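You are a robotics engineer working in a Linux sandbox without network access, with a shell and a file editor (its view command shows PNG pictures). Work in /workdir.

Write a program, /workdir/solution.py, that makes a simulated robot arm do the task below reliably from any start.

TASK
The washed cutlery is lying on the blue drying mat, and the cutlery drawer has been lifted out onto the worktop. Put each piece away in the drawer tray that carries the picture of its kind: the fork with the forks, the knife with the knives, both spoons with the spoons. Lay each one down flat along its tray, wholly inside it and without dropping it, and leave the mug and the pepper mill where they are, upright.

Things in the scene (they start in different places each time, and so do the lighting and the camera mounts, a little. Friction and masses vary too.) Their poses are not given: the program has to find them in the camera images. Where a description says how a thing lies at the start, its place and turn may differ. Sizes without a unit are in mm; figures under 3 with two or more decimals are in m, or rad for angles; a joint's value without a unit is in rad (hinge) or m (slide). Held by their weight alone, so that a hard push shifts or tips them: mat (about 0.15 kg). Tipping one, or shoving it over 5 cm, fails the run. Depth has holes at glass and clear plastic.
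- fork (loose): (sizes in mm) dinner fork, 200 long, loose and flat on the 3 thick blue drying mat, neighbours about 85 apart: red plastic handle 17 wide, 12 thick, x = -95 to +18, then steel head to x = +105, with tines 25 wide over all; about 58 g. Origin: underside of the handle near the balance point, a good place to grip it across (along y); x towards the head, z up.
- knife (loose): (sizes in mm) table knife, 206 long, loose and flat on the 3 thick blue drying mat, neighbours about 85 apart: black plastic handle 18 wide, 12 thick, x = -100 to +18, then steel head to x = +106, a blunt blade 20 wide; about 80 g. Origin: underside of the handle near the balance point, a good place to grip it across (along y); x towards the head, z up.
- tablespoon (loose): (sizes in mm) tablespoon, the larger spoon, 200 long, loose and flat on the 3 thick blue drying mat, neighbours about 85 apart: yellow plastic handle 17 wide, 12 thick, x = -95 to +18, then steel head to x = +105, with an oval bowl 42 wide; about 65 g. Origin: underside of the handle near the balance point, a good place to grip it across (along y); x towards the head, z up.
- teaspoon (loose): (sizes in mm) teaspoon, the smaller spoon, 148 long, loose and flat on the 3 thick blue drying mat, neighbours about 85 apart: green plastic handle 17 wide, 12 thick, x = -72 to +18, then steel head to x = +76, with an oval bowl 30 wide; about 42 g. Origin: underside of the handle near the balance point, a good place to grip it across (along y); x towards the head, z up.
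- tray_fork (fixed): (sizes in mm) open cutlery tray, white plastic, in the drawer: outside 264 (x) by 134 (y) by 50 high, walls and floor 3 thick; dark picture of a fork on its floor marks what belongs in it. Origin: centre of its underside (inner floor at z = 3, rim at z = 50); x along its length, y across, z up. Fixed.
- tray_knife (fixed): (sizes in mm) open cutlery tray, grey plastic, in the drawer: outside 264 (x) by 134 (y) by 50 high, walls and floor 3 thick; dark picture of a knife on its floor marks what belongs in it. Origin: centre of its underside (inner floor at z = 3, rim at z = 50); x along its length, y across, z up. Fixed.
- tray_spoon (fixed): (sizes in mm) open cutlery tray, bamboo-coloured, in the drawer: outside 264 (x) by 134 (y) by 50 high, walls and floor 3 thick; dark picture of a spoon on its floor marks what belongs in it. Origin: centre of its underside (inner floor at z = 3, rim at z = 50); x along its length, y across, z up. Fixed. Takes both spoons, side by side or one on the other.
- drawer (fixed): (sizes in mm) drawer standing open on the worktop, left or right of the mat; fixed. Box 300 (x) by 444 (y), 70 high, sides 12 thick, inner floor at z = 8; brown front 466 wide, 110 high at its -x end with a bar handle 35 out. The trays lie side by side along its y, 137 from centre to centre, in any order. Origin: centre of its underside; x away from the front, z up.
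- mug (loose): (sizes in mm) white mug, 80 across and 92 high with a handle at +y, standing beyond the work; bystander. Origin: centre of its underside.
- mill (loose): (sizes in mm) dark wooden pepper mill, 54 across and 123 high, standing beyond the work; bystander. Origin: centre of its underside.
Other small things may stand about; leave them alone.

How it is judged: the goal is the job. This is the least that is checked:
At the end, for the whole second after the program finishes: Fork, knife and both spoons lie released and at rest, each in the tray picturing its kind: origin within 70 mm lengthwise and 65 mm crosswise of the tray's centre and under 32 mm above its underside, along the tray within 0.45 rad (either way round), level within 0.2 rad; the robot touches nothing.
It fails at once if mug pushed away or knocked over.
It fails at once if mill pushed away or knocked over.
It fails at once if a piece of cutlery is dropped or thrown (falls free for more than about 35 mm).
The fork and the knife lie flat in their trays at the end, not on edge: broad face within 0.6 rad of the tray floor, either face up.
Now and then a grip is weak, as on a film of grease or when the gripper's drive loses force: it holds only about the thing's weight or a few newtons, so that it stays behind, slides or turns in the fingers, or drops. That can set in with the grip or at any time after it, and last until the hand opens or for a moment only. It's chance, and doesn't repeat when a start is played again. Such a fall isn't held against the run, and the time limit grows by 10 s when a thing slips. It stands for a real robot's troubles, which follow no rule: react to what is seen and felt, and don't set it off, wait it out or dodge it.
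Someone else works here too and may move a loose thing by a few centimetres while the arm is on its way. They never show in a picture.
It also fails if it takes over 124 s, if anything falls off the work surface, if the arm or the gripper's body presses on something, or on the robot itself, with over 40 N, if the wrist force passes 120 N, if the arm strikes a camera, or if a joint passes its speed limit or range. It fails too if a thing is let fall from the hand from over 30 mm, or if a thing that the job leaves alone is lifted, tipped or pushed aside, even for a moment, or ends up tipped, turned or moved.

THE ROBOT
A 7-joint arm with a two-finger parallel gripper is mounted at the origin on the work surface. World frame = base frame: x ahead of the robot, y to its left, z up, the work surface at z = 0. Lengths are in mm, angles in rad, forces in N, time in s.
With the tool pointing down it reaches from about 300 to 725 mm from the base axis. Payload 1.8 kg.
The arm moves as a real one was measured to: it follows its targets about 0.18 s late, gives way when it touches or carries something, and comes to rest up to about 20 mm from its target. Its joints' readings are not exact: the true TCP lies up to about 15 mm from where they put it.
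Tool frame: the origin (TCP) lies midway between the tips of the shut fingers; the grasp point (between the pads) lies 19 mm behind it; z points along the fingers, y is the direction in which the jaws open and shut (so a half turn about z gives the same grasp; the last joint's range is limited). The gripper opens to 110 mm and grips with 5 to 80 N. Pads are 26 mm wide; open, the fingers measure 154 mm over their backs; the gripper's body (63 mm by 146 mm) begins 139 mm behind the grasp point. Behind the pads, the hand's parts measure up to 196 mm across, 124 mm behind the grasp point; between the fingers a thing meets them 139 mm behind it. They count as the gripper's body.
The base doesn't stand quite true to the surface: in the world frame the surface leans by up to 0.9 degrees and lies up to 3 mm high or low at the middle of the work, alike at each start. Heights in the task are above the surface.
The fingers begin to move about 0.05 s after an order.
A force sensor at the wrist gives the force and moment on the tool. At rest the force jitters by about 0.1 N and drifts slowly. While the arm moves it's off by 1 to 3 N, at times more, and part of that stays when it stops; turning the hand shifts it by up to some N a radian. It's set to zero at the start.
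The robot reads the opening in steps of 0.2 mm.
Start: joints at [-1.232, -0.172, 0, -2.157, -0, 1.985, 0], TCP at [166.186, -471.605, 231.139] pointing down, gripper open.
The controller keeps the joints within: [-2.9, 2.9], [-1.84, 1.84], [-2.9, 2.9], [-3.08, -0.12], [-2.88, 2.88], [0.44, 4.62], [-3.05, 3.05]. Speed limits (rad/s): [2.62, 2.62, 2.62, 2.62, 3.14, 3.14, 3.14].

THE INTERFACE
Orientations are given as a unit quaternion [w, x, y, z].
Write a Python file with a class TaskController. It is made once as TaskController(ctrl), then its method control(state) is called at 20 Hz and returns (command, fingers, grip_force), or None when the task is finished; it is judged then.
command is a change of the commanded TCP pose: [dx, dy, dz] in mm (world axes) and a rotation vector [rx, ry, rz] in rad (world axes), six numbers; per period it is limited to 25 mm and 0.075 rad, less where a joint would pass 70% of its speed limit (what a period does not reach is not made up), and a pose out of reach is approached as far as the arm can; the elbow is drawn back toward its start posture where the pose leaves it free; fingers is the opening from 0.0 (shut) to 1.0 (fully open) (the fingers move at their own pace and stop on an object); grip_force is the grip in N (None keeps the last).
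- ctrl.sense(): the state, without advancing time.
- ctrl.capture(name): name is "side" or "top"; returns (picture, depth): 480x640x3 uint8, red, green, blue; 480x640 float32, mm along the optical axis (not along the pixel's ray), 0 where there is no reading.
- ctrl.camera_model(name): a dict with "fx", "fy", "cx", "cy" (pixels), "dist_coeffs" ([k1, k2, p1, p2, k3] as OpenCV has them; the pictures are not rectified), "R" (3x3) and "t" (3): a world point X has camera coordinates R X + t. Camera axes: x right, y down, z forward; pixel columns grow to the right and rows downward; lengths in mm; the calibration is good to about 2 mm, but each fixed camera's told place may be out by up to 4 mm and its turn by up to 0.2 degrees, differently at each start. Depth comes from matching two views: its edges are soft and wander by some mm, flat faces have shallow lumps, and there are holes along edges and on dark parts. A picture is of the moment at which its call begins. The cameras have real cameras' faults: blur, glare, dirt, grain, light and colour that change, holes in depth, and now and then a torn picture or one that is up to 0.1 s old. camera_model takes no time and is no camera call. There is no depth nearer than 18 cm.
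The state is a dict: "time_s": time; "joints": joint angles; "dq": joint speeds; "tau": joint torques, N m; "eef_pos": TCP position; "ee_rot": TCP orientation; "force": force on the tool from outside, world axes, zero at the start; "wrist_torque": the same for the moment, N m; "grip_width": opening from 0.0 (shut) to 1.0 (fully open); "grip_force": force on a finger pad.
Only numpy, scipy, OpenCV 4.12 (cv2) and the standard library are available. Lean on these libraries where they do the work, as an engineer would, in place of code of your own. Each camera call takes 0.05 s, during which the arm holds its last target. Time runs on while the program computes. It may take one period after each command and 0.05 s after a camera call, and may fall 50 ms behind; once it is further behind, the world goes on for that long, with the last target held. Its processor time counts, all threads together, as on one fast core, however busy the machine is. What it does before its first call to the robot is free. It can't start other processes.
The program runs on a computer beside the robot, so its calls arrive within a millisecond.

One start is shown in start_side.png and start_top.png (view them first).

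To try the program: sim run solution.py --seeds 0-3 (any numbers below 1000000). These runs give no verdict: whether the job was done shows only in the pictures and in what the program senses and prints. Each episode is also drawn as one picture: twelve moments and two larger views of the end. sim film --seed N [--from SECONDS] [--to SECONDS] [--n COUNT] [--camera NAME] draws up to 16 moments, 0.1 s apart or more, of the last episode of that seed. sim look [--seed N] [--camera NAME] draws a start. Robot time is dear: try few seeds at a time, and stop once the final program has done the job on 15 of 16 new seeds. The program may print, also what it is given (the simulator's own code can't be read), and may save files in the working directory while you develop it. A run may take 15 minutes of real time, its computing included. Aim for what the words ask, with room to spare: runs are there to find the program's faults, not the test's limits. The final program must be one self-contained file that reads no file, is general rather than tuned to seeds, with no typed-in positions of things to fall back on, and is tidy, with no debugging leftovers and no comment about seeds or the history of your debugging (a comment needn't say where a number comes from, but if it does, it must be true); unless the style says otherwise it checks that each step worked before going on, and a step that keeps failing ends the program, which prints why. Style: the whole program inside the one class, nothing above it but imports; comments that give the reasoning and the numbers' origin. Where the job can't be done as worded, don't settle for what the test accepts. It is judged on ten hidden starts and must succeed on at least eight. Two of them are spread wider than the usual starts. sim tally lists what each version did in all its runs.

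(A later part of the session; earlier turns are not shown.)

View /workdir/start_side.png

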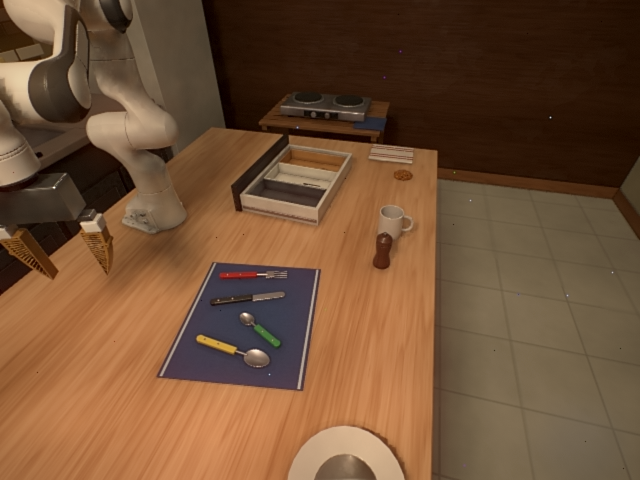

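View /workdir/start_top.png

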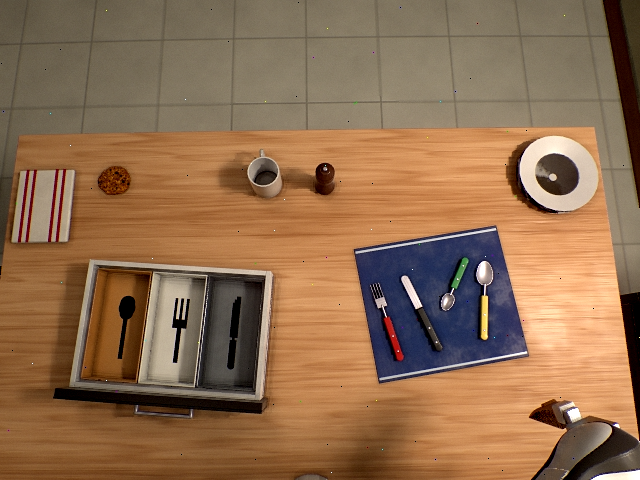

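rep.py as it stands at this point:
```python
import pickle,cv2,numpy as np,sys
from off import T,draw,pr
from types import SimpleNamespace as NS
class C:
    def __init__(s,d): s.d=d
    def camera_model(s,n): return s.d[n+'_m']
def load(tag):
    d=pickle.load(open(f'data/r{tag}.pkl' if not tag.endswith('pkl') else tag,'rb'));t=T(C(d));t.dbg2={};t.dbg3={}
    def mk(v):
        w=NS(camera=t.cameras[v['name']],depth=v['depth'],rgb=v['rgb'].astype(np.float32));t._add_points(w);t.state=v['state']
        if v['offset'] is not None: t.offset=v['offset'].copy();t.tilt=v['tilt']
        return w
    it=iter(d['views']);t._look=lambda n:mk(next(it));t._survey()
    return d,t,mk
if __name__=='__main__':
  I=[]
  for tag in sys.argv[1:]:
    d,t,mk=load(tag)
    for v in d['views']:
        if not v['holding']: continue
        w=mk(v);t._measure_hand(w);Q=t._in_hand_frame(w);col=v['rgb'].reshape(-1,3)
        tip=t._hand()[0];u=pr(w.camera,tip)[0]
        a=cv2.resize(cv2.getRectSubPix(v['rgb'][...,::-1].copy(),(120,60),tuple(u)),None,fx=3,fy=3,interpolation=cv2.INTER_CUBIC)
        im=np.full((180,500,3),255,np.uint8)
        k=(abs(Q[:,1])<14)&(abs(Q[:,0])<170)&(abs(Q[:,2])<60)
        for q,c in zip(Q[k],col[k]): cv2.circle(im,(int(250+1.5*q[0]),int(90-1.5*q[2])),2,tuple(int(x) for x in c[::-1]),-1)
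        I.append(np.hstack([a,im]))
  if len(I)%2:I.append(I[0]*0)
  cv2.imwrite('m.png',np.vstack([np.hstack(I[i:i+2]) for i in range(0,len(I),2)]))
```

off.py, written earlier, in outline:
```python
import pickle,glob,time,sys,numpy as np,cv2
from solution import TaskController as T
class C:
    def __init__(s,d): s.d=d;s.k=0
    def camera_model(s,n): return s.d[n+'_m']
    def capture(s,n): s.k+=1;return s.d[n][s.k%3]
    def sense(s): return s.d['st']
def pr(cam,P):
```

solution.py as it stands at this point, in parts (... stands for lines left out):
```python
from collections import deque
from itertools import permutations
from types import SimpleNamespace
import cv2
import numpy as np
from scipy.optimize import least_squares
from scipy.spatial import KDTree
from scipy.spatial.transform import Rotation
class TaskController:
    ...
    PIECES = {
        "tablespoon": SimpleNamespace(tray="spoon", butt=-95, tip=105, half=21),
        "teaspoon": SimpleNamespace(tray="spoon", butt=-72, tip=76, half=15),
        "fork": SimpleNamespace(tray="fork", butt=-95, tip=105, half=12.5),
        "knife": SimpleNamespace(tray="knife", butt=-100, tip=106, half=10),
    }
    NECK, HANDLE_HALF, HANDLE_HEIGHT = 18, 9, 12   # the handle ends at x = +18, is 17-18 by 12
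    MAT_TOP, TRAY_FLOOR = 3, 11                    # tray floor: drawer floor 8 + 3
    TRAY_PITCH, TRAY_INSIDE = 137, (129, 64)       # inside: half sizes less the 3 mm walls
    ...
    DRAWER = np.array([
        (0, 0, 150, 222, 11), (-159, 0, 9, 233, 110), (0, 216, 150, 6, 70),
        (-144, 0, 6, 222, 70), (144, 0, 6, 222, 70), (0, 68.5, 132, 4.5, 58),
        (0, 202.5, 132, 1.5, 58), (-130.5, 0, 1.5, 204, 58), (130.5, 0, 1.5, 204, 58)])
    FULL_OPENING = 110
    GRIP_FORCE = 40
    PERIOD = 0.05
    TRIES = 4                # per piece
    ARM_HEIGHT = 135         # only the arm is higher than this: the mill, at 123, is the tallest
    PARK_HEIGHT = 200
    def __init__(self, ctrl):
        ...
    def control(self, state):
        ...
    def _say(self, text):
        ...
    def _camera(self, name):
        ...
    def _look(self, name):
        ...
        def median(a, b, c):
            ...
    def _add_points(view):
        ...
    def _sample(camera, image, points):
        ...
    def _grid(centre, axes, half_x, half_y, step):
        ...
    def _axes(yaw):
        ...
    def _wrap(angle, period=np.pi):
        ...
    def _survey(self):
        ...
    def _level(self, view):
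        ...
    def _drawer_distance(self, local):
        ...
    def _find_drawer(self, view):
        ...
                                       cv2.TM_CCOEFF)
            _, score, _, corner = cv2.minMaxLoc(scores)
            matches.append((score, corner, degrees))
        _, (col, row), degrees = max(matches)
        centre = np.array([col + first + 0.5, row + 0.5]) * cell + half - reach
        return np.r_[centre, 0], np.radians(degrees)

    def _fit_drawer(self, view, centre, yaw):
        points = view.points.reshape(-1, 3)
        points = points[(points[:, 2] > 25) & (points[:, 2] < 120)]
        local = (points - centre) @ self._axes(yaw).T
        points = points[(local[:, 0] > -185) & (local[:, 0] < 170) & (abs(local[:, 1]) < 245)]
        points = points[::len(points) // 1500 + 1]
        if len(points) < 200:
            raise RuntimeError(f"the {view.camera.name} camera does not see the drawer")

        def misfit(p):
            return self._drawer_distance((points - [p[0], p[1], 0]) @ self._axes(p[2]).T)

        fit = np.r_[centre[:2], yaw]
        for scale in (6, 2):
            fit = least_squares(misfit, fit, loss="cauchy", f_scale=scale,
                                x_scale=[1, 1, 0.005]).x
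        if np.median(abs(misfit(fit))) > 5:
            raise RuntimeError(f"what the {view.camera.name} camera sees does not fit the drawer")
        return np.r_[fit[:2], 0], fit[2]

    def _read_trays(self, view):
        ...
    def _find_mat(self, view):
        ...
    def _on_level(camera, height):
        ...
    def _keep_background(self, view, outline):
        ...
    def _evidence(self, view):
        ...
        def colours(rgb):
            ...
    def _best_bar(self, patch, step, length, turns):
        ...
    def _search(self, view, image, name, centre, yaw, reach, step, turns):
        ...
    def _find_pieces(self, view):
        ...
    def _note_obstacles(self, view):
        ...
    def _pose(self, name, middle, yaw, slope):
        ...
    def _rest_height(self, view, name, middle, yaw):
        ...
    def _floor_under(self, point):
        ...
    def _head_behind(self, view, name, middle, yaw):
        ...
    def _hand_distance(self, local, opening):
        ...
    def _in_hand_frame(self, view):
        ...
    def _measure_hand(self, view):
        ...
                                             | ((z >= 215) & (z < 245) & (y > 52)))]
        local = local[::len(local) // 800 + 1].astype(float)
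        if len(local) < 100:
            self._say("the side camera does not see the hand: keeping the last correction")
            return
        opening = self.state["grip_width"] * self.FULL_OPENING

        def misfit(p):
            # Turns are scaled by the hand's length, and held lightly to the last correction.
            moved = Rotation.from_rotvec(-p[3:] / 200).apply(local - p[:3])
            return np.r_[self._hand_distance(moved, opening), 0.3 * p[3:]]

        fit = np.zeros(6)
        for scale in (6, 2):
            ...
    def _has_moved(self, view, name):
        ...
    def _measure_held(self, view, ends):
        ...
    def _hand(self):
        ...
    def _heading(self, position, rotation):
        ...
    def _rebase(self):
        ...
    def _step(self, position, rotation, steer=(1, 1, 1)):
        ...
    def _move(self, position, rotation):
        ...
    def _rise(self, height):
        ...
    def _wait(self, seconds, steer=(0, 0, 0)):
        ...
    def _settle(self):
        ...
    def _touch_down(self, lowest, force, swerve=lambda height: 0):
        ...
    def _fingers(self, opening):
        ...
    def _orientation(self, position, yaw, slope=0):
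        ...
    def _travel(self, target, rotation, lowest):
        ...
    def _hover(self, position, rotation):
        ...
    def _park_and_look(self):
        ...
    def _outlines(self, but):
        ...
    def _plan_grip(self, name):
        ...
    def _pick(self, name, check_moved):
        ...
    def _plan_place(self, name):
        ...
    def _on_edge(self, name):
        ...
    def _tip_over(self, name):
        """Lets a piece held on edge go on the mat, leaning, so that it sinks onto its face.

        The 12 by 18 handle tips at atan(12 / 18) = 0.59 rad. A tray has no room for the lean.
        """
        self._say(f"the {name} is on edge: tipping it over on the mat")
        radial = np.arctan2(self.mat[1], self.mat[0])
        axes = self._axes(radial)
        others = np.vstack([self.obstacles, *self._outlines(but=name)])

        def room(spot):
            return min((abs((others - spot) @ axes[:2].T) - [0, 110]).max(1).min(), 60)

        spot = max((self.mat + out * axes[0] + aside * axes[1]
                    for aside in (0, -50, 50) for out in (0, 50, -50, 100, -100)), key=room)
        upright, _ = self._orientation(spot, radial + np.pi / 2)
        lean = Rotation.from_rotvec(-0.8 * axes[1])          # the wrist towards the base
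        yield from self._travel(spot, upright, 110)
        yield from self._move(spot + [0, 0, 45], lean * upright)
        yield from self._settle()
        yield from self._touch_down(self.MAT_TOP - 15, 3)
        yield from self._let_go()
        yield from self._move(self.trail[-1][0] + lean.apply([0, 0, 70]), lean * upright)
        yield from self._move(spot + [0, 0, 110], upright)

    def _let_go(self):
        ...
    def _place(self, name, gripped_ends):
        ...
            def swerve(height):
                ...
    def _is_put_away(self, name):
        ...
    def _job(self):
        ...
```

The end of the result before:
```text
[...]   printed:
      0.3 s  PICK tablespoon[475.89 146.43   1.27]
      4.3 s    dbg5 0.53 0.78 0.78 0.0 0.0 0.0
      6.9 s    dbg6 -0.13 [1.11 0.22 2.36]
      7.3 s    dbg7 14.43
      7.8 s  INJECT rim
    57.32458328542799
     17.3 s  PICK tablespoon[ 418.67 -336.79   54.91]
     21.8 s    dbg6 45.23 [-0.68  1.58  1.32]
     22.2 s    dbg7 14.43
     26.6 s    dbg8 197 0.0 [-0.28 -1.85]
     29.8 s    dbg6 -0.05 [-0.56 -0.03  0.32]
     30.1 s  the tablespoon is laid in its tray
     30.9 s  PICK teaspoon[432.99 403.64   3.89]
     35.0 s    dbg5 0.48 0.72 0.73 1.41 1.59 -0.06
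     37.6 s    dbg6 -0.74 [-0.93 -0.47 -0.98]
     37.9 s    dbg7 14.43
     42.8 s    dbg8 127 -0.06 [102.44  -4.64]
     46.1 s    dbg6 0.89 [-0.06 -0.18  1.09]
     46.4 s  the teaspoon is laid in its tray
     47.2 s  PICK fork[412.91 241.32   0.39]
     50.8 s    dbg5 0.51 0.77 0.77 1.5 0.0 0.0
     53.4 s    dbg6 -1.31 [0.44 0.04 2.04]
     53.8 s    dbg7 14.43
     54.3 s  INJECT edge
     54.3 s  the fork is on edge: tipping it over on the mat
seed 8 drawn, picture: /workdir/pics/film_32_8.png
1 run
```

```bash
cd /workdir; sim film --seed 8 --from 55.5 --to 59.7 --n 8; cat > v10.py <<'E'
from rep import *
import glob
from off import C as C0
np.set_printoptions(suppress=True,precision=1,linewidth=200)
I=[]
for f in ['data/g6_113671178.pkl','data/g7_77291884.pkl']:
    d=pickle.load(open(f,'rb'));t=T(C0(d));t.dbg2={};t.dbg3={};top=t._survey();side=t._look('side')
    print(side.camera.plane*[1000,1000,1],top.camera.plane*[1000,1000,1])
    im=np.full((300,1500,3),255,np.uint8)
    for v,col in((top,(0,0,0)),(side,(0,0,255))):
        L=(v.points.reshape(-1,3)-t.drawer)@t._axes(t.drawer_yaw).T
        for q in L[(abs(L[:,0])<80)&(abs(L[:,1])<250)&(L[:,2]<130)]: cv2.circle(im,(int(750+3*q[1]),int(270-3*q[2])),0,col)
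    for b in t.DRAWER[[2,5,6]]:
        for s in(-1,1): cv2.rectangle(im,(int(750+3*(s*b[1]-b[3])),270),(int(750+3*(s*b[1]+b[3])),int(270-3*b[4])),(0,180,0))
    I.append(im)
    z=[cv2.applyColorMap(np.nan_to_num(np.clip((v.points[...,2]+10)*10,0,255)).astype(np.uint8),cv2.COLORMAP_TURBO)[100:] for v in (top,side)]
    I.append(np.hstack(z+[np.zeros((380,220,3),np.uint8)]))
cv2.imwrite('m.png',np.vstack(I))
E
python3 v10.py
```

View /workdir/m.png

View /workdir/pics/part_2_8.png

```text
picture: /workdir/pics/part_2_8.png
[ 11.4   4.6 -10.4] [10.1  1.4 -7.5]
[ 6.7  3.3 -6. ] [ 8.   4.7 -4.3]
```

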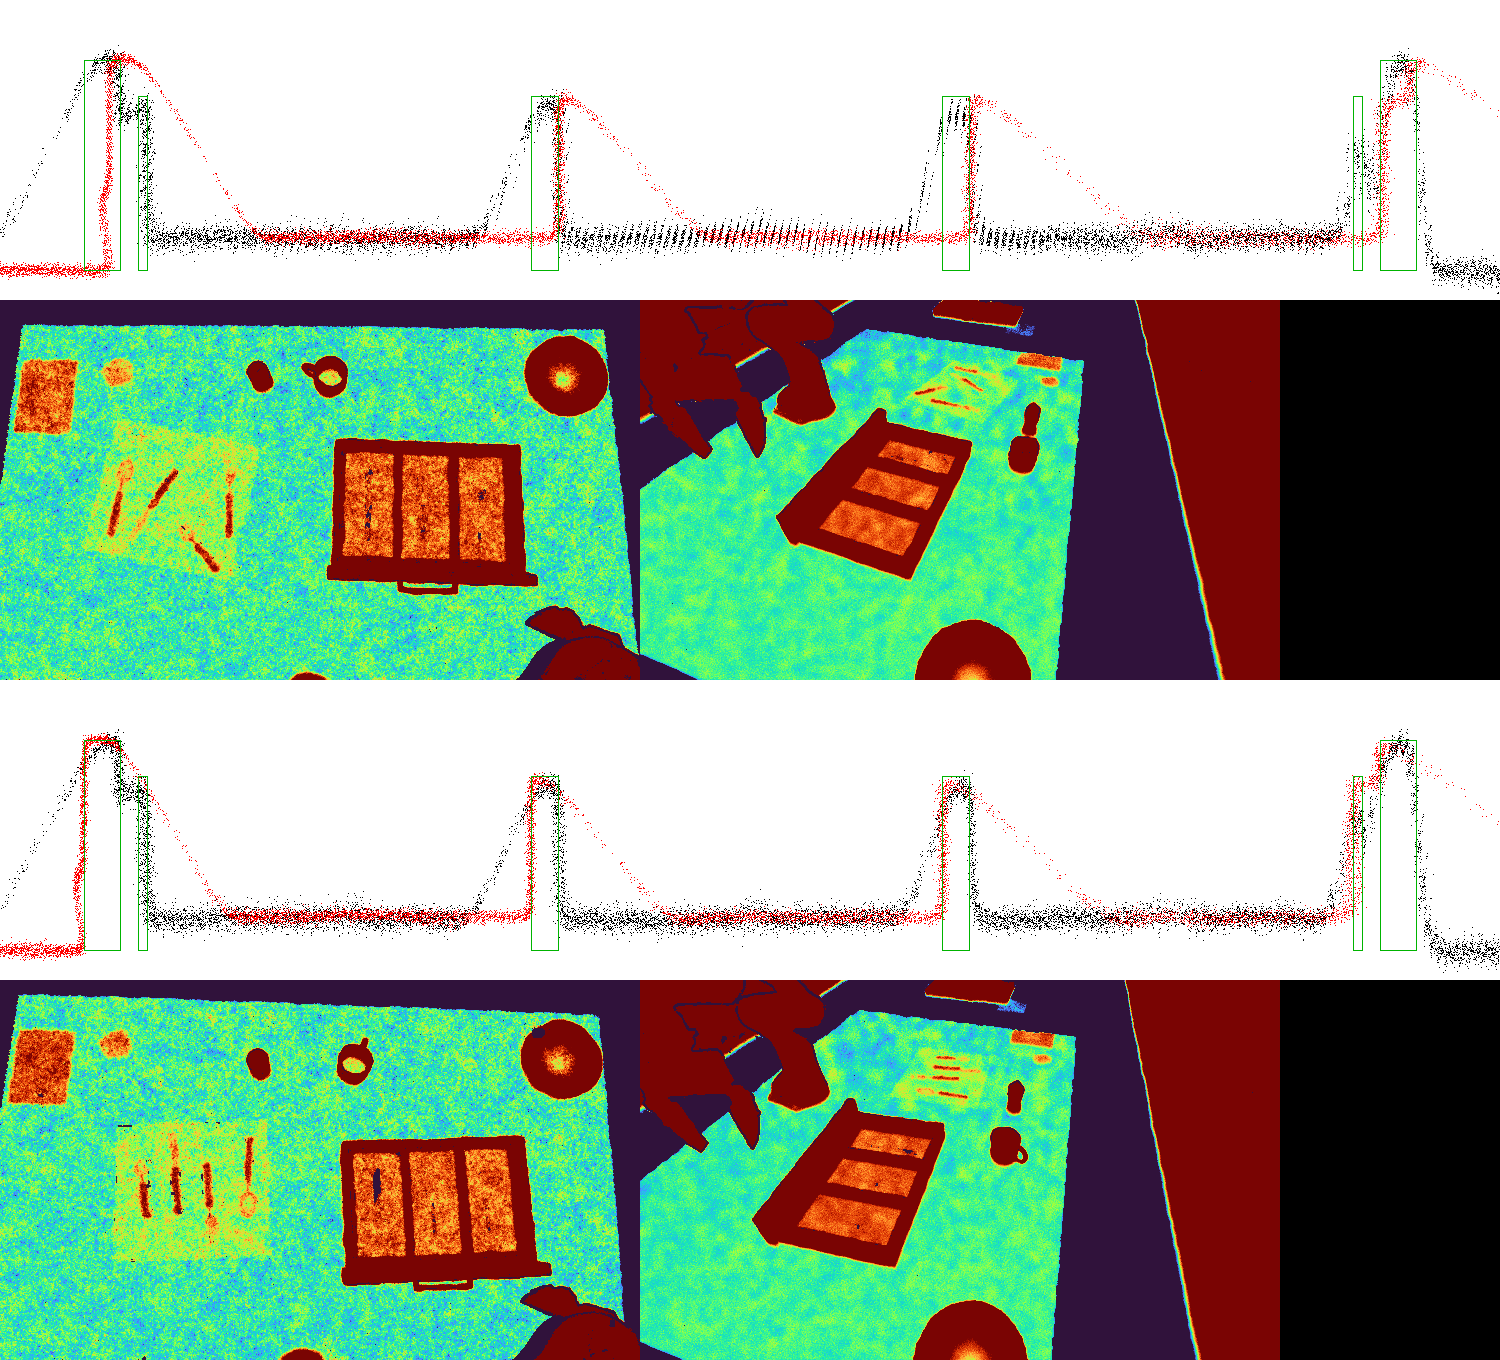

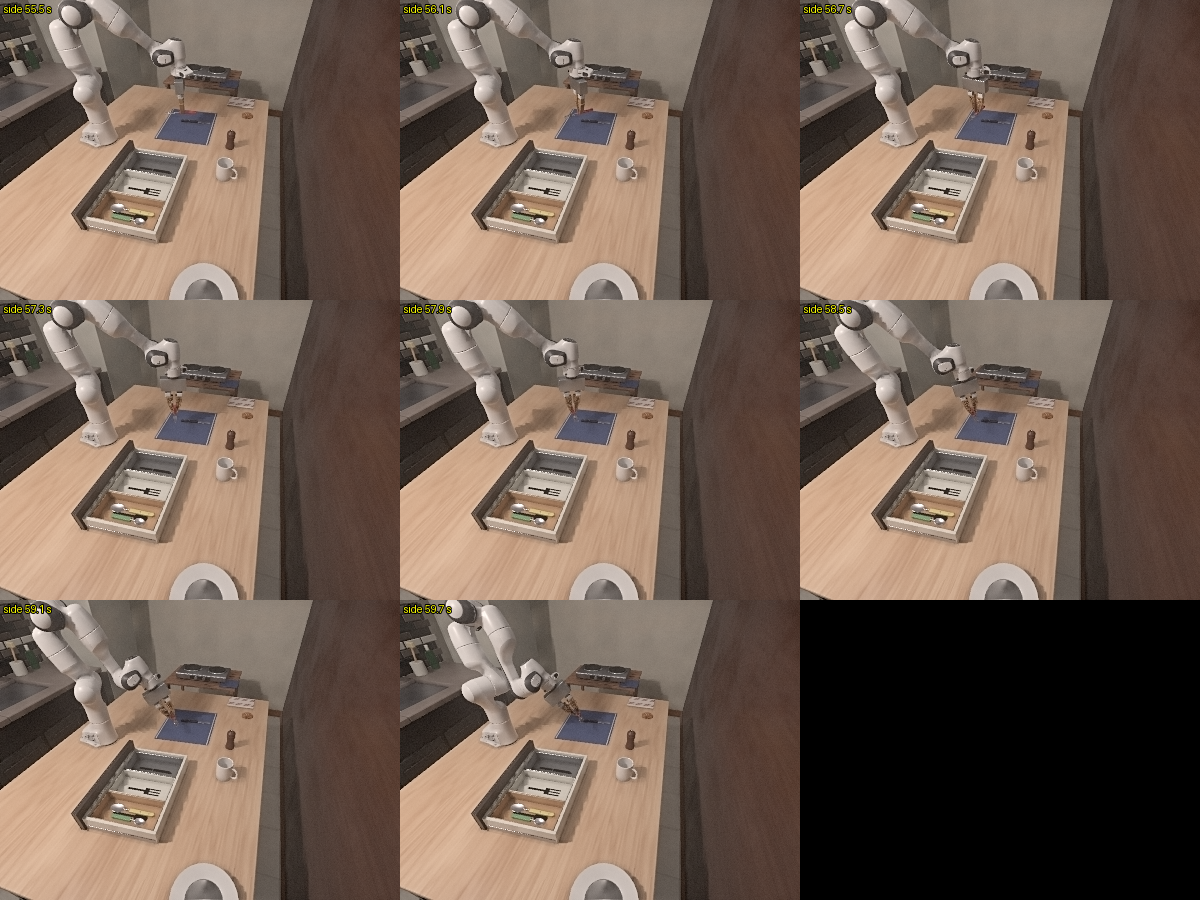

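```bash
cd /workdir; python3 - <<'E'
s=open('solution.py').read()
def rep(a,b,new,incl=False):
    global s
    i=s.index(a); j=s.index(b,i) if b else len(s)
    s=s[:i]+new+s[j:]
def sub(a,b):
    global s
    assert s.count(a)==1,a
    s=s.replace(a,b)
sub('''    def _fit_drawer(self, view, centre, yaw):
''','''    def _fit_drawer(self, view, centre, yaw):
        """Refines a rough pose by fitting the drawer's boxes to the view's points."""
''')
rep("        def misfit(p):\n            return self._drawer_distance","        return np.r_[fit[:2], 0], fit[2]",'''        sight = view.camera.origin - points
        nearer = points + 5 * sight / np.linalg.norm(sight, axis=1, keepdims=True)

        def misfit(p):
            # The walls are thin, so a point could also fit a wall's far face. That is ruled out
            # by asking for free space just in front of each point.
            on, before = (self._drawer_distance((q - [p[0], p[1], 0]) @ self._axes(p[2]).T)
                          for q in (points, nearer))
            return np.r_[on, 2 * np.minimum(before, 0)]

        # The cameras' errors add up to some 12 mm, more than a wall: start from several places.
        starts = [np.r_[centre[:2] + (dx, dy), yaw] for dx in (-9, 0, 9) for dy in (-9, 0, 9)]
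        fits = [least_squares(misfit, start, loss="cauchy", f_scale=2.5, x_scale=[1, 1, 0.005],
                              ftol=1e-3) for start in starts]
        fit = min(fits, key=lambda f: f.cost).x
        if np.median(abs(misfit(fit)[:len(points)])) > 5:
            raise RuntimeError(f"what the {view.camera.name} camera sees does not fit the drawer")
''')
sub("len(points) // 1500 + 1","len(points) // 1000 + 1")
rep("        def room(spot):","        yield from self._travel(spot, upright",'''        def room(spot):
            return min((abs((others - spot) @ axes[:2].T) - [110, 0]).max(1).min(), 60)

        # The wrist leans sideways, away from the drawer: towards the base the arm would fold
        # onto itself, and beyond the mat stand the mug and the mill.
        away = np.sign((self.mat - self.drawer) @ axes[1])
        spot = max((self.mat + away * aside * axes[1] for aside in (0, 40, -40, 80, -80)), key=room)
        upright, _ = self._orientation(spot, radial)
        lean = Rotation.from_rotvec(-0.8 * away * axes[0])
''')
open('solution.py','w').write(s)
E
OMP_NUM_THREADS=1 python3 off.py > o.txt; python3 - <<'E'
import re,numpy as np
for blk in re.split(r'\n(?=g)',open('o.txt').read()):
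    L=blk.strip().split('\n');print(L[0][:62],[ [round(float(x)) for x in re.findall(r'\[([^\]]*)\]',l)[-1].split()] for l in L[1:]])
E
```

```text
g0_ t 0.36 0.16 [390.51 304.18] 0.09 [-3.27  5.52] [ 8.7   8.2 [[0, -3], [0, 2], [0, 0], [-3, 3]]
g10 t 0.35 0.17 [ 520.23 -329.36] -0.07 [ 0.02 -4.71] [10.27   [[-3, 2], [-3, 0], [2, -2], [2, 0]]
g11 t 0.34 0.16 [ 397.31 -344.05] -0.09 [-5.08  2.1 ] [ 6.09   [[-1, 2], [0, 2], [0, 0], [-4, -5]]
g12 t 0.35 0.16 [414.36 356.57] -0.07 [8.27 3.09] [11.76  7.06 [[-4, 0], [0, 3], [4, 2], [6, 0]]
g13 t 0.37 0.16 [578.01 278.34] -0.05 [4.3  1.27] [13.59  4.05 [[2, 2], [2, 2], [-2, 0], [-3, 5]]
g14 t 0.34 0.16 [436.23 363.54] 0.07 [-0.9   3.99] [10.67  3.8 [[2, 0], [0, 0], [0, 0], [-2, 0]]
g15 t 0.35 0.15 [ 448.85 -313.87] -0.09 [ 0.17 -0.92] [ 8.75   [[2, 1], [0, 0], [2, -2], [3, 2]]
g16 t 0.34 0.15 [ 495.66 -364.68] -0.02 [-3.84  4.55] [ 7.84   [[2, 0], [-4, 0], [-2, 2], [-9, -10]]
g17 t 0.39 0.16 [562.59 164.64] -0.03 [-0.11  0.75] [11.7   1. [[-2, 0], [0, 2], [3, 0], [-3, 1]]
g18 t 0.37 0.16 [455.74 208.74] -0.08 [ 0.61 -1.39] [ 8.68  6. [[0, 0], [0, 0], [0, 0], [-2, -2]]
g19 t 0.36 0.16 [558.13 182.61] -0.08 [1.34 5.51] [10.16  5.02 [[-3, 0], [0, 0], [0, 0], [0, 0]]
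g1_ t 0.32 0.16 [ 457.68 -376.55] -0.1 [2.6 1.9] [ 9.07  5.62  [[0, -2], [-2, 0], [2, -2], [-2, -8]]
g2_ t 0.33 0.15 [424.16 373.05] 0.02 [-0.65 -4.32] [ 9.02  2.3 [[0, 2], [-2, 0], [-2, 0], [-2, -3]]
g3_ t 0.33 0.16 [ 527.76 -156.24] -0.09 [-1.5  -0.15] [ 8.65   [[0, -3], [-4, 3], [-4, 5], [51, 1]]
g4_ t 0.33 0.16 [ 459.98 -387.26] -0.08 [-0.02 -1.75] [12.55   [[3, 2], [2, 3], [2, 2], [3, 1]]
g5_ t 0.37 0.16 [439.33 321.94] -0.05 [2.13 4.24] [ 10.02   5. [[2, 3], [-2, 0], [2, 2], [-3, 10]]
g6_ t 0.33 0.15 [ 460.89 -283.21] -0.02 [-1.34 -6.71] [10.14   [[3, 3], [6, 6], [2, 1], [-6, -1]]
g7_ t 0.34 0.16 [ 419.58 -313.78] 0.06 [0.29 1.84] [ 8.04  4.6 [[2, 0], [-1, 2], [2, 0], [2, 2]]
g8_ t 0.38 0.16 [533.5  304.92] -0.06 [ 1.16 -1.89] [12.51  3. [[2, 0], [0, 0], [0, 0], [-1, 5]]
g9_ t 0.37 0.16 [542.41 304.68] 0.05 [10.42 -0.98] [ 9.85  5.3 [[2, -2], [-2, 0], [3, -2], [4, -9]]
```

```bash
cd /workdir; cat solution.py dbg_tail.py > t.py
(cat t.py; sed "s/PLANX/{'fork':'edge','knife':'wood'}/" inj_tail.py) > tb.py
sim run tb.py --seeds 8 | grep -v dbg4; sim film --seed 8 --from 40 --to 52 --n 12;  sim run t.py --seeds 9-14 | grep -v -e dbg4 -e 'is laid'
```

```text
seed 8: ran (115.98 s, 1.18 s of it while the program computed)
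  peaks (forces smoothed over 0.04 s; joint_speed as a share of its limit): {'wrist_N': 9.92, 'joint_speed': 0.39}
  printed:
      0.3 s  PICK tablespoon[476.65 146.33   1.13]
      4.5 s    dbg5 0.53 0.78 0.79 1.5 0.0 0.0
      7.1 s    dbg6 -0.36 [1.12 0.23 2.3 ]
      7.4 s    dbg7 14.43
     11.2 s    dbg8 318 0.03 [ 0.52 -2.89]
     14.6 s    dbg6 0.75 [ 0.79 -1.27  0.86]
     15.0 s  the tablespoon is laid in its tray
     15.8 s  PICK teaspoon[432.81 402.97   3.3 ]
     19.9 s    dbg5 0.46 0.69 0.7 1.41 1.59 -0.06
     22.5 s    dbg6 -0.92 [-1.   -0.52 -0.5 ]
     22.8 s    dbg7 14.43
     27.7 s    dbg8 123 -0.06 [ 9.75 -4.49]
     30.9 s    dbg6 0.78 [-0.04 -0.29  0.97]
     31.3 s  the teaspoon is laid in its tray
     32.1 s  PICK fork[412.67 240.94   0.02]
     35.7 s    dbg5 0.53 0.82 0.82 1.5 1.5 0.0
     38.3 s    dbg6 -1.69 [0.48 0.07 2.03]
     38.6 s    dbg7 14.43
     39.2 s  INJECT edge
     39.2 s  the fork is on edge: tipping it over on the mat
     50.5 s  PICK fork[486.77 206.1    1.71]
     52.8 s    dbg5 0.56 0.78 0.78 0.09 1.5 0.06
     56.5 s    dbg6 0.51 [-0.68  0.8   2.41]
     56.8 s    dbg7 14.43
     60.4 s    dbg8 145 0.09 [48.61  3.78]
     63.8 s    dbg6 0.68 [ 0.78 -0.19  1.24]
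     64.1 s  the fork is laid in its tray
     64.9 s  PICK knife[475.06 328.64   2.89]
     68.3 s    dbg5 0.53 0.76 0.76 1.5 0.0 0.0
     70.8 s    dbg6 -0.13 [ 0.23 -1.72  0.72]
     71.2 s    dbg7 15.43
     71.7 s  the piece has slipped out of the fingers
     74.3 s  PICK knife[476.95 322.9    3.07]
     79.1 s    dbg6 -0.84 [-0.17  0.19 -0.12]
     79.4 s    dbg7 13.94
     79.9 s  the piece has slipped out of the fingers
     82.5 s  PICK knife[478.78 324.18   2.88]
     87.4 s    dbg6 -1.62 [ 2.97  2.44 -0.73]
     87.7 s    dbg7 13.69
     88.3 s  INJECT wood
    -1.9656848667304718
     98.1 s  PICK knife[228.01 320.09  -0.76]
    100.0 s    dbg5 0.54 0.73 0.71 52.5 6.0 0.0
    103.4 s    dbg6 -5.55 [ 1.52  1.45 -0.91]
    103.8 s    dbg7 13.94
    108.0 s    dbg8 156 0.0 [10.21 -4.38]
    111.3 s    dbg6 0.6 [ 1.37 -0.56  0.75]
    111.6 s  the knife is laid in its tray
    114.4 s  done: all four pieces are seen in their trays
    final {'tablespoon': (0.5914278626441956, 0.7644051909446716), 'teaspoon': (0.5616152882575989, 0.7374804019927979), 'fork': (0.5280035138130188, 0.723316490650177), 'knife': (0.4758725166320801, 0.6169626116752625)}
    tablespoon [-3.17 20.75 -1.58] -0.03 -0.01
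    teaspoon [ -1.78 -18.33  -1.9 ] -0.01 -0.04
    fork [ 8.28 -0.01 -1.74] -0.01 -0.0
    knife [  0.41 -19.42  -0.42] 0.01 0.01
    tag 419_-313
seed 8 drawn, picture: /workdir/pics/film_33_8.png
1 run
picture: /workdir/pics/part_3_8.png
seed 9: ran (69.08 s, 0.97 s of it while the program computed)
  peaks (forces smoothed over 0.04 s; joint_speed as a share of its limit): {'wrist_N': 7.94, 'joint_speed': 0.4}
  printed:
      0.2 s  PICK tablespoon[ 460.16 -339.05    1.25]
      3.1 s    dbg5 0.28 0.31 0.31 1.5 0.0 0.0
      5.6 s    dbg6 1.25 [-1.7   0.41  3.72]
      6.0 s    dbg7 14.43
     10.1 s    dbg8 89 -0.03 [12.98 -3.82]
     13.2 s    dbg6 1.39 [ 1.09 -0.05  1.6 ]
     14.4 s  PICK teaspoon[ 453.75 -247.76    1.66]
     17.7 s    dbg5 0.43 0.49 0.49 0.0 1.5 0.0
     20.3 s    dbg6 1.43 [ 0.86 -0.59  3.27]
     20.6 s    dbg7 14.43
     23.9 s    dbg8 52 0.06 [ 9.05 -6.08]
     27.4 s    dbg6 1.78 [ 1.25 -0.14  1.91]
     28.5 s  PICK fork[ 540.54 -148.55    0.54]
     30.9 s    dbg5 0.32 0.37 0.37 3.0 0.0 0.0
     33.4 s    dbg6 0.82 [-0.04  0.08  3.92]
     33.8 s    dbg7 14.43
     37.2 s    dbg8 37 -0.03 [11.38 -4.86]
     40.3 s    dbg6 3.87 [-0.35  0.05  4.06]
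     41.5 s  PICK knife[ 506.2  -102.04    2.29]
     44.7 s    dbg5 0.2 0.23 0.29 1.05 7.58 -0.06
     47.4 s    dbg6 -1.04 [ 1.61 -0.26  0.42]
     47.9 s    dbg7 17.42
     48.4 s  the piece has slipped out of the fingers
     51.5 s  PICK knife[505.78 -99.17   4.08]
     56.7 s    dbg6 -0.76 [-0.59  0.   -1.06]
     57.1 s    dbg7 13.94
     61.2 s    dbg8 55 -0.06 [13.93 -5.78]
     64.4 s    dbg6 0.43 [0.3  0.54 0.64]
     67.5 s  done, though the last look did not show: tablespoon
    final {'tablespoon': (0.07729838788509369, 0.11106578260660172), 'teaspoon': (0.5326533913612366, 0.6929468512535095), 'fork': (0.5330893993377686, 0.6944625377655029), 'knife': (0.46378156542778015, 0.5990049242973328)}
    tablespoon [ -51.75 -265.88   -8.82] 0.21 -0.01
    teaspoon [  0.55 -21.72  -1.98] -0.0 0.01
    fork [ 4.21 -2.6  -2.48] -0.0 -0.02
    knife [  4.51 -27.82  -1.26] -0.02 0.0
    tag 542_304
seed 10: ran (64.38 s, 0.72 s of it while the program computed)
  peaks (forces smoothed over 0.04 s; joint_speed as a share of its limit): {'wrist_N': 8.55, 'joint_speed': 0.33}
  printed:
      0.2 s  PICK tablespoon[513.   270.04   1.43]
      4.9 s    dbg5 0.54 0.76 0.77 3.0 0.0 0.0
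      7.5 s    dbg6 1.73 [ 2.05 -0.9   4.01]
      7.8 s    dbg7 14.43
     11.3 s    dbg8 215 -0.03 [  2.95 -10.81]
     14.5 s    dbg6 0.81 [0.42 0.52 0.91]
     15.6 s  PICK teaspoon[507.95 409.36   0.85]
     19.0 s    dbg5 0.17 0.2 0.2 4.49 0.27 -0.06
     22.1 s    dbg6 -0.64 [-2.74 -2.06  1.88]
     22.5 s    dbg7 14.43
     26.3 s    dbg8 102 -0.09 [  8.35 -10.41]
     30.0 s    dbg6 0.54 [0.71 0.22 0.6 ]
     31.2 s  PICK fork[540.27 203.31   1.58]
     33.7 s    dbg5 0.29 0.33 0.34 3.0 1.5 0.0
     36.3 s    dbg6 0.81 [ 0.42 -0.59  3.07]
     36.6 s    dbg7 14.43
     40.3 s    dbg8 154 0.03 [38.45 -3.94]
     44.4 s    dbg6 0.8 [ 0.31 -0.27  0.93]
     45.6 s  PICK knife[526.7  340.12   2.27]
     49.0 s    dbg5 0.46 0.52 0.55 3.0 3.0 0.0
     51.5 s    dbg6 1.23 [ 0.14 -0.03  2.47]
     51.8 s    dbg7 15.43
     56.4 s    dbg8 258 -0.03 [ 3.43 -5.89]
     59.8 s    dbg6 0.4 [-0.23 -0.1   0.62]
     62.8 s  done: all four pieces are seen in their trays
    final {'tablespoon': (0.5594891905784607, 0.7917909026145935), 'teaspoon': (0.5676051378250122, 0.7461176514625549), 'fork': (0.5745539665222168, 0.8000208139419556), 'knife': (0.5041196942329407, 0.6366409659385681)}
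    tablespoon [ -5.73 -18.56  -0.19] -0.02 0.04
    teaspoon [-1.33 21.32 -1.89] -0.02 -0.02
    fork [-1.32  1.95 -0.85] -0.02 0.0
    knife [-6.48 26.41 -2.2 ] 0.04 -0.03
    tag 519_-329
seed 11: ran (62.49 s, 0.79 s of it while the program computed)
  peaks (forces smoothed over 0.04 s; joint_speed as a share of its limit): {'wrist_N': 8.36, 'joint_speed': 0.42}
  printed:
      0.2 s  PICK tablespoon[569.47 344.77   2.09]
      5.2 s    dbg5 0.64 0.78 0.8 2.9 1.68 -0.06
      7.7 s    dbg6 2.61 [0.45 0.29 4.11]
      8.0 s    dbg7 14.43
     11.9 s    dbg8 187 -0.06 [  5.78 -10.  ]
     15.2 s    dbg6 0.68 [ 2.57 -1.24  0.79]
     16.3 s  PICK teaspoon[514.64 196.4    1.88]
     19.1 s    dbg5 0.54 0.66 0.66 1.5 1.5 0.0
     21.7 s    dbg6 -1.03 [3.38 0.62 0.71]
     22.1 s    dbg7 14.43
     25.3 s    dbg8 81 0.0 [14.29 -1.49]
     28.9 s    dbg6 1.48 [ 1.38 -0.5   1.85]
     30.1 s  PICK fork[498.73  79.17   0.28]
     32.5 s    dbg5 0.58 0.82 0.83 1.5 3.0 0.0
     35.0 s    dbg6 1.01 [ 0.02 -0.16  4.5 ]
     35.3 s    dbg7 14.43
     39.1 s    dbg8 78 -0.03 [  6.1 -41.5]
     42.3 s    dbg6 0.55 [ 0.48 -0.91  0.64]
     43.5 s  PICK knife[392.26 259.95   3.06]
     47.8 s    dbg5 0.43 0.6 0.61 0.09 1.5 0.06
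     50.5 s    dbg6 -2.36 [ 1.43  0.82 -1.72]
     50.8 s    dbg7 15.43
     54.7 s    dbg8 182 0.0 [20.69  5.32]
     58.1 s    dbg6 1.38 [ 0.93 -0.34  1.52]
     61.0 s  done, though the last look did not show: tablespoon
    final {'tablespoon': (0.2942177653312683, 0.36321598291397095), 'teaspoon': (0.15169452130794525, 0.21765561401844025), 'fork': (0.40938422083854675, 0.5385859608650208), 'knife': (0.26444101333618164, 0.365304559469223)}
    tablespoon [-333.88 -147.06  -22.66] -1.45 0.03
    teaspoon [ 6.27 17.99 -0.7 ] 0.0 0.01
    fork [-2.63  1.3  -2.53] -0.01 -0.01
    knife [ 8.93 21.96 -3.99] 0.01 -0.03
    tag 397_-344
seed 12: ran (63.04 s, 0.79 s of it while the program computed)
  peaks (forces smoothed over 0.04 s; joint_speed as a share of its limit): {'wrist_N': 8.84, 'joint_speed': 0.41}
  printed:
      0.2 s  PICK tablespoon[ 646.93 -278.96    0.7 ]
      3.8 s    dbg5 0.72 0.87 0.89 4.5 0.0 0.0
      6.6 s    dbg6 -0.07 [-0.08  0.25  2.65]
      6.9 s    dbg7 14.43
     10.7 s    dbg8 68 0.06 [15.91 -1.94]
     14.6 s    dbg6 3.15 [0.66 0.25 3.29]
     15.7 s  PICK teaspoon[ 474.13 -151.66    0.72]
     18.7 s    dbg5 0.71 0.74 0.81 1.5 3.0 0.0
     21.6 s    dbg6 -1.77 [-0.3  -0.06  1.38]
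     22.0 s    dbg7 12.44
     25.6 s    dbg8 45 -0.06 [  7.58 -12.4 ]
     28.9 s    dbg6 1.33 [1.39 0.5  1.49]
     30.1 s  PICK fork[ 614.55 -148.77    0.68]
     32.6 s    dbg5 0.7 0.83 0.83 3.0 0.0 0.0
     35.2 s    dbg6 -0.46 [-1.27  0.13  2.67]
     35.5 s    dbg7 12.94
     39.2 s    dbg8 39 -0.06 [11.97 -9.13]
     42.4 s    dbg6 0.98 [0.63 0.41 1.29]
     43.6 s  PICK knife[ 635.73 -219.21    1.66]
     47.0 s    dbg5 0.61 0.71 0.74 6.0 1.5 0.0
     49.5 s    dbg6 -1.16 [-1.24  0.49  0.91]
     49.9 s    dbg7 13.94
     54.2 s    dbg8 28 -0.03 [ 23.4  -69.92]
     58.6 s    dbg6 0.34 [-0.56 -0.17  0.56]
     61.5 s  done: all four pieces are seen in their trays
    final {'tablespoon': (0.5807306170463562, 0.7979664206504822), 'teaspoon': (0.5759553909301758, 0.771207869052887), 'fork': (0.5354486107826233, 0.7591017484664917), 'knife': (0.43127700686454773, 0.5647640824317932)}
    tablespoon [ 9.1  17.4  -2.13] -0.02 -0.01
    teaspoon [  0.12 -22.91  -0.62] -0.02 -0.01
    fork [ 6.55 -7.87 -0.67] -0.02 -0.0
    knife [ 11.81 -25.27  -2.2 ] -0.0 -0.01
    tag 414_356
seed 13: ran (60.67 s, 0.77 s of it while the program computed)
  peaks (forces smoothed over 0.04 s; joint_speed as a share of its limit): {'wrist_N': 7.73, 'joint_speed': 0.32}
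  printed:
      0.3 s  PICK tablespoon[ 609.52 -116.35    2.36]
      3.5 s    dbg5 0.56 0.65 0.66 1.5 1.5 0.0
      6.8 s    dbg6 0.59 [-3.41  1.02  1.44]
      7.2 s    dbg7 14.43
     10.2 s    dbg8 86 0.03 [10.74 -7.08]
     13.6 s    dbg6 2.6 [ 1.93 -0.43  2.73]
     14.7 s  PICK teaspoon[ 553.93 -324.32    2.45]
     17.6 s    dbg5 0.68 0.75 0.77 1.5 1.5 0.0
     20.6 s    dbg6 0.19 [-3.09  2.04  0.98]
     21.0 s    dbg7 14.43
     24.3 s    dbg8 62 0.06 [13.44 -0.51]
     28.0 s    dbg6 1.41 [ 1.8  -0.64  1.62]
     29.1 s  PICK fork[ 571.23 -244.4     1.17]
     31.6 s    dbg5 0.7 0.8 0.82 1.5 1.5 0.0
     34.1 s    dbg6 0.13 [-0.87  1.89  2.55]
     34.5 s    dbg7 14.43
     38.5 s    dbg8 38 -0.03 [ 7.76 -8.36]
     41.7 s    dbg6 0.23 [0.52 0.78 0.3 ]
     42.9 s  PICK knife[ 524.94 -146.37    1.18]
     46.1 s    dbg5 0.4 0.46 0.53 2.81 3.17 -0.06
     48.7 s    dbg6 0.1 [ 0.92 -0.33  2.57]
     49.0 s    dbg7 15.43
     52.4 s    dbg8 54 0.06 [ 10.03 -14.21]
     55.8 s    dbg6 0.69 [0.73 0.69 0.73]
     59.1 s  done: all four pieces are seen in their trays
    final {'tablespoon': (0.5181503295898438, 0.6750697493553162), 'teaspoon': (0.5245612859725952, 0.6730551719665527), 'fork': (0.3599696755409241, 0.4818825423717499), 'knife': (0.5360628366470337, 0.7084589004516602)}
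    tablespoon [ 4.02 17.28 -3.25] 0.04 -0.02
    teaspoon [  5.32 -23.62  -0.69] -0.0 0.04
    fork [ 3.21 -0.85 -2.71] -0.0 -0.02
    knife [-1.91 17.27 -1.1 ] -0.02 0.0
    tag 577_277
seed 14: ran (65.64 s, 0.79 s of it while the program computed)
  peaks (forces smoothed over 0.04 s; joint_speed as a share of its limit): {'wrist_N': 9.01, 'joint_speed': 0.35}
  printed:
      0.3 s  PICK tablespoon[650.4  -94.45   1.78]
      3.7 s    dbg5 0.64 0.78 0.78 1.5 0.0 0.0
      6.5 s    dbg6 0.47 [0.07 0.2  2.26]
      6.9 s    dbg7 14.43
     10.9 s    dbg8 33 -0.06 [ 25.36 -22.24]
     15.4 s    dbg6 0.61 [1.48 1.94 0.78]
     16.6 s  PICK teaspoon[ 523.51 -173.87    1.2 ]
     20.1 s    dbg5 0.68 0.85 0.85 0.0 0.0 0.0
     22.8 s    dbg6 -1.26 [-0.02  1.14  1.27]
     23.2 s    dbg7 14.43
     27.4 s    dbg8 24 -0.06 [ 13.32 -18.49]
     31.0 s    dbg6 0.52 [1.25 1.78 0.68]
     32.1 s  PICK fork[ 615.14 -313.78    2.71]
     36.3 s    dbg5 0.75 0.86 0.87 0.0 1.5 0.0
     38.9 s    dbg6 0.13 [-1.73  1.01  0.99]
     39.2 s    dbg7 14.43
     43.0 s    dbg8 48 -0.03 [ 14.46 -32.24]
     46.6 s    dbg6 -0.57 [ 0.66  0.25 -0.39]
     47.7 s  PICK knife[ 649.33 -239.3     2.47]
     50.7 s    dbg5 0.66 0.81 0.81 1.5 1.5 0.0
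     53.2 s    dbg6 0.57 [-1.81  0.91  1.65]
     53.5 s    dbg7 15.43
     57.6 s    dbg8 35 0.12 [68.77 -9.3 ]
     61.1 s    dbg6 -0.3 [ 1.14 -0.2   0.08]
     64.1 s  done: all four pieces are seen in their trays
    final {'tablespoon': (0.5397326946258545, 0.7336423397064209), 'teaspoon': (0.5870527029037476, 0.8016124367713928), 'fork': (0.5783341526985168, 0.8007895350456238), 'knife': (0.5278120636940002, 0.7097688913345337)}
    tablespoon [  0.84 -25.58  -0.58] -0.02 0.0
    teaspoon [ 0.47 16.11 -1.63] -0.01 -0.02
    fork [ 6.52 -2.77 -1.41] -0.0 -0.01
    knife [ 9.32 15.6  -1.16] -0.0 -0.01
    tag 435_363
seed 9 drawn, picture: /workdir/pics/film_39_9.png
seed 10 drawn, picture: /workdir/pics/film_39_10.png
seed 11 drawn, picture: /workdir/pics/film_39_11.png
seed 12 drawn, picture: /workdir/pics/film_39_12.png
seed 13 drawn, picture: /workdir/pics/film_39_13.png
seed 14 drawn, picture: /workdir/pics/film_39_14.png
6 run
```

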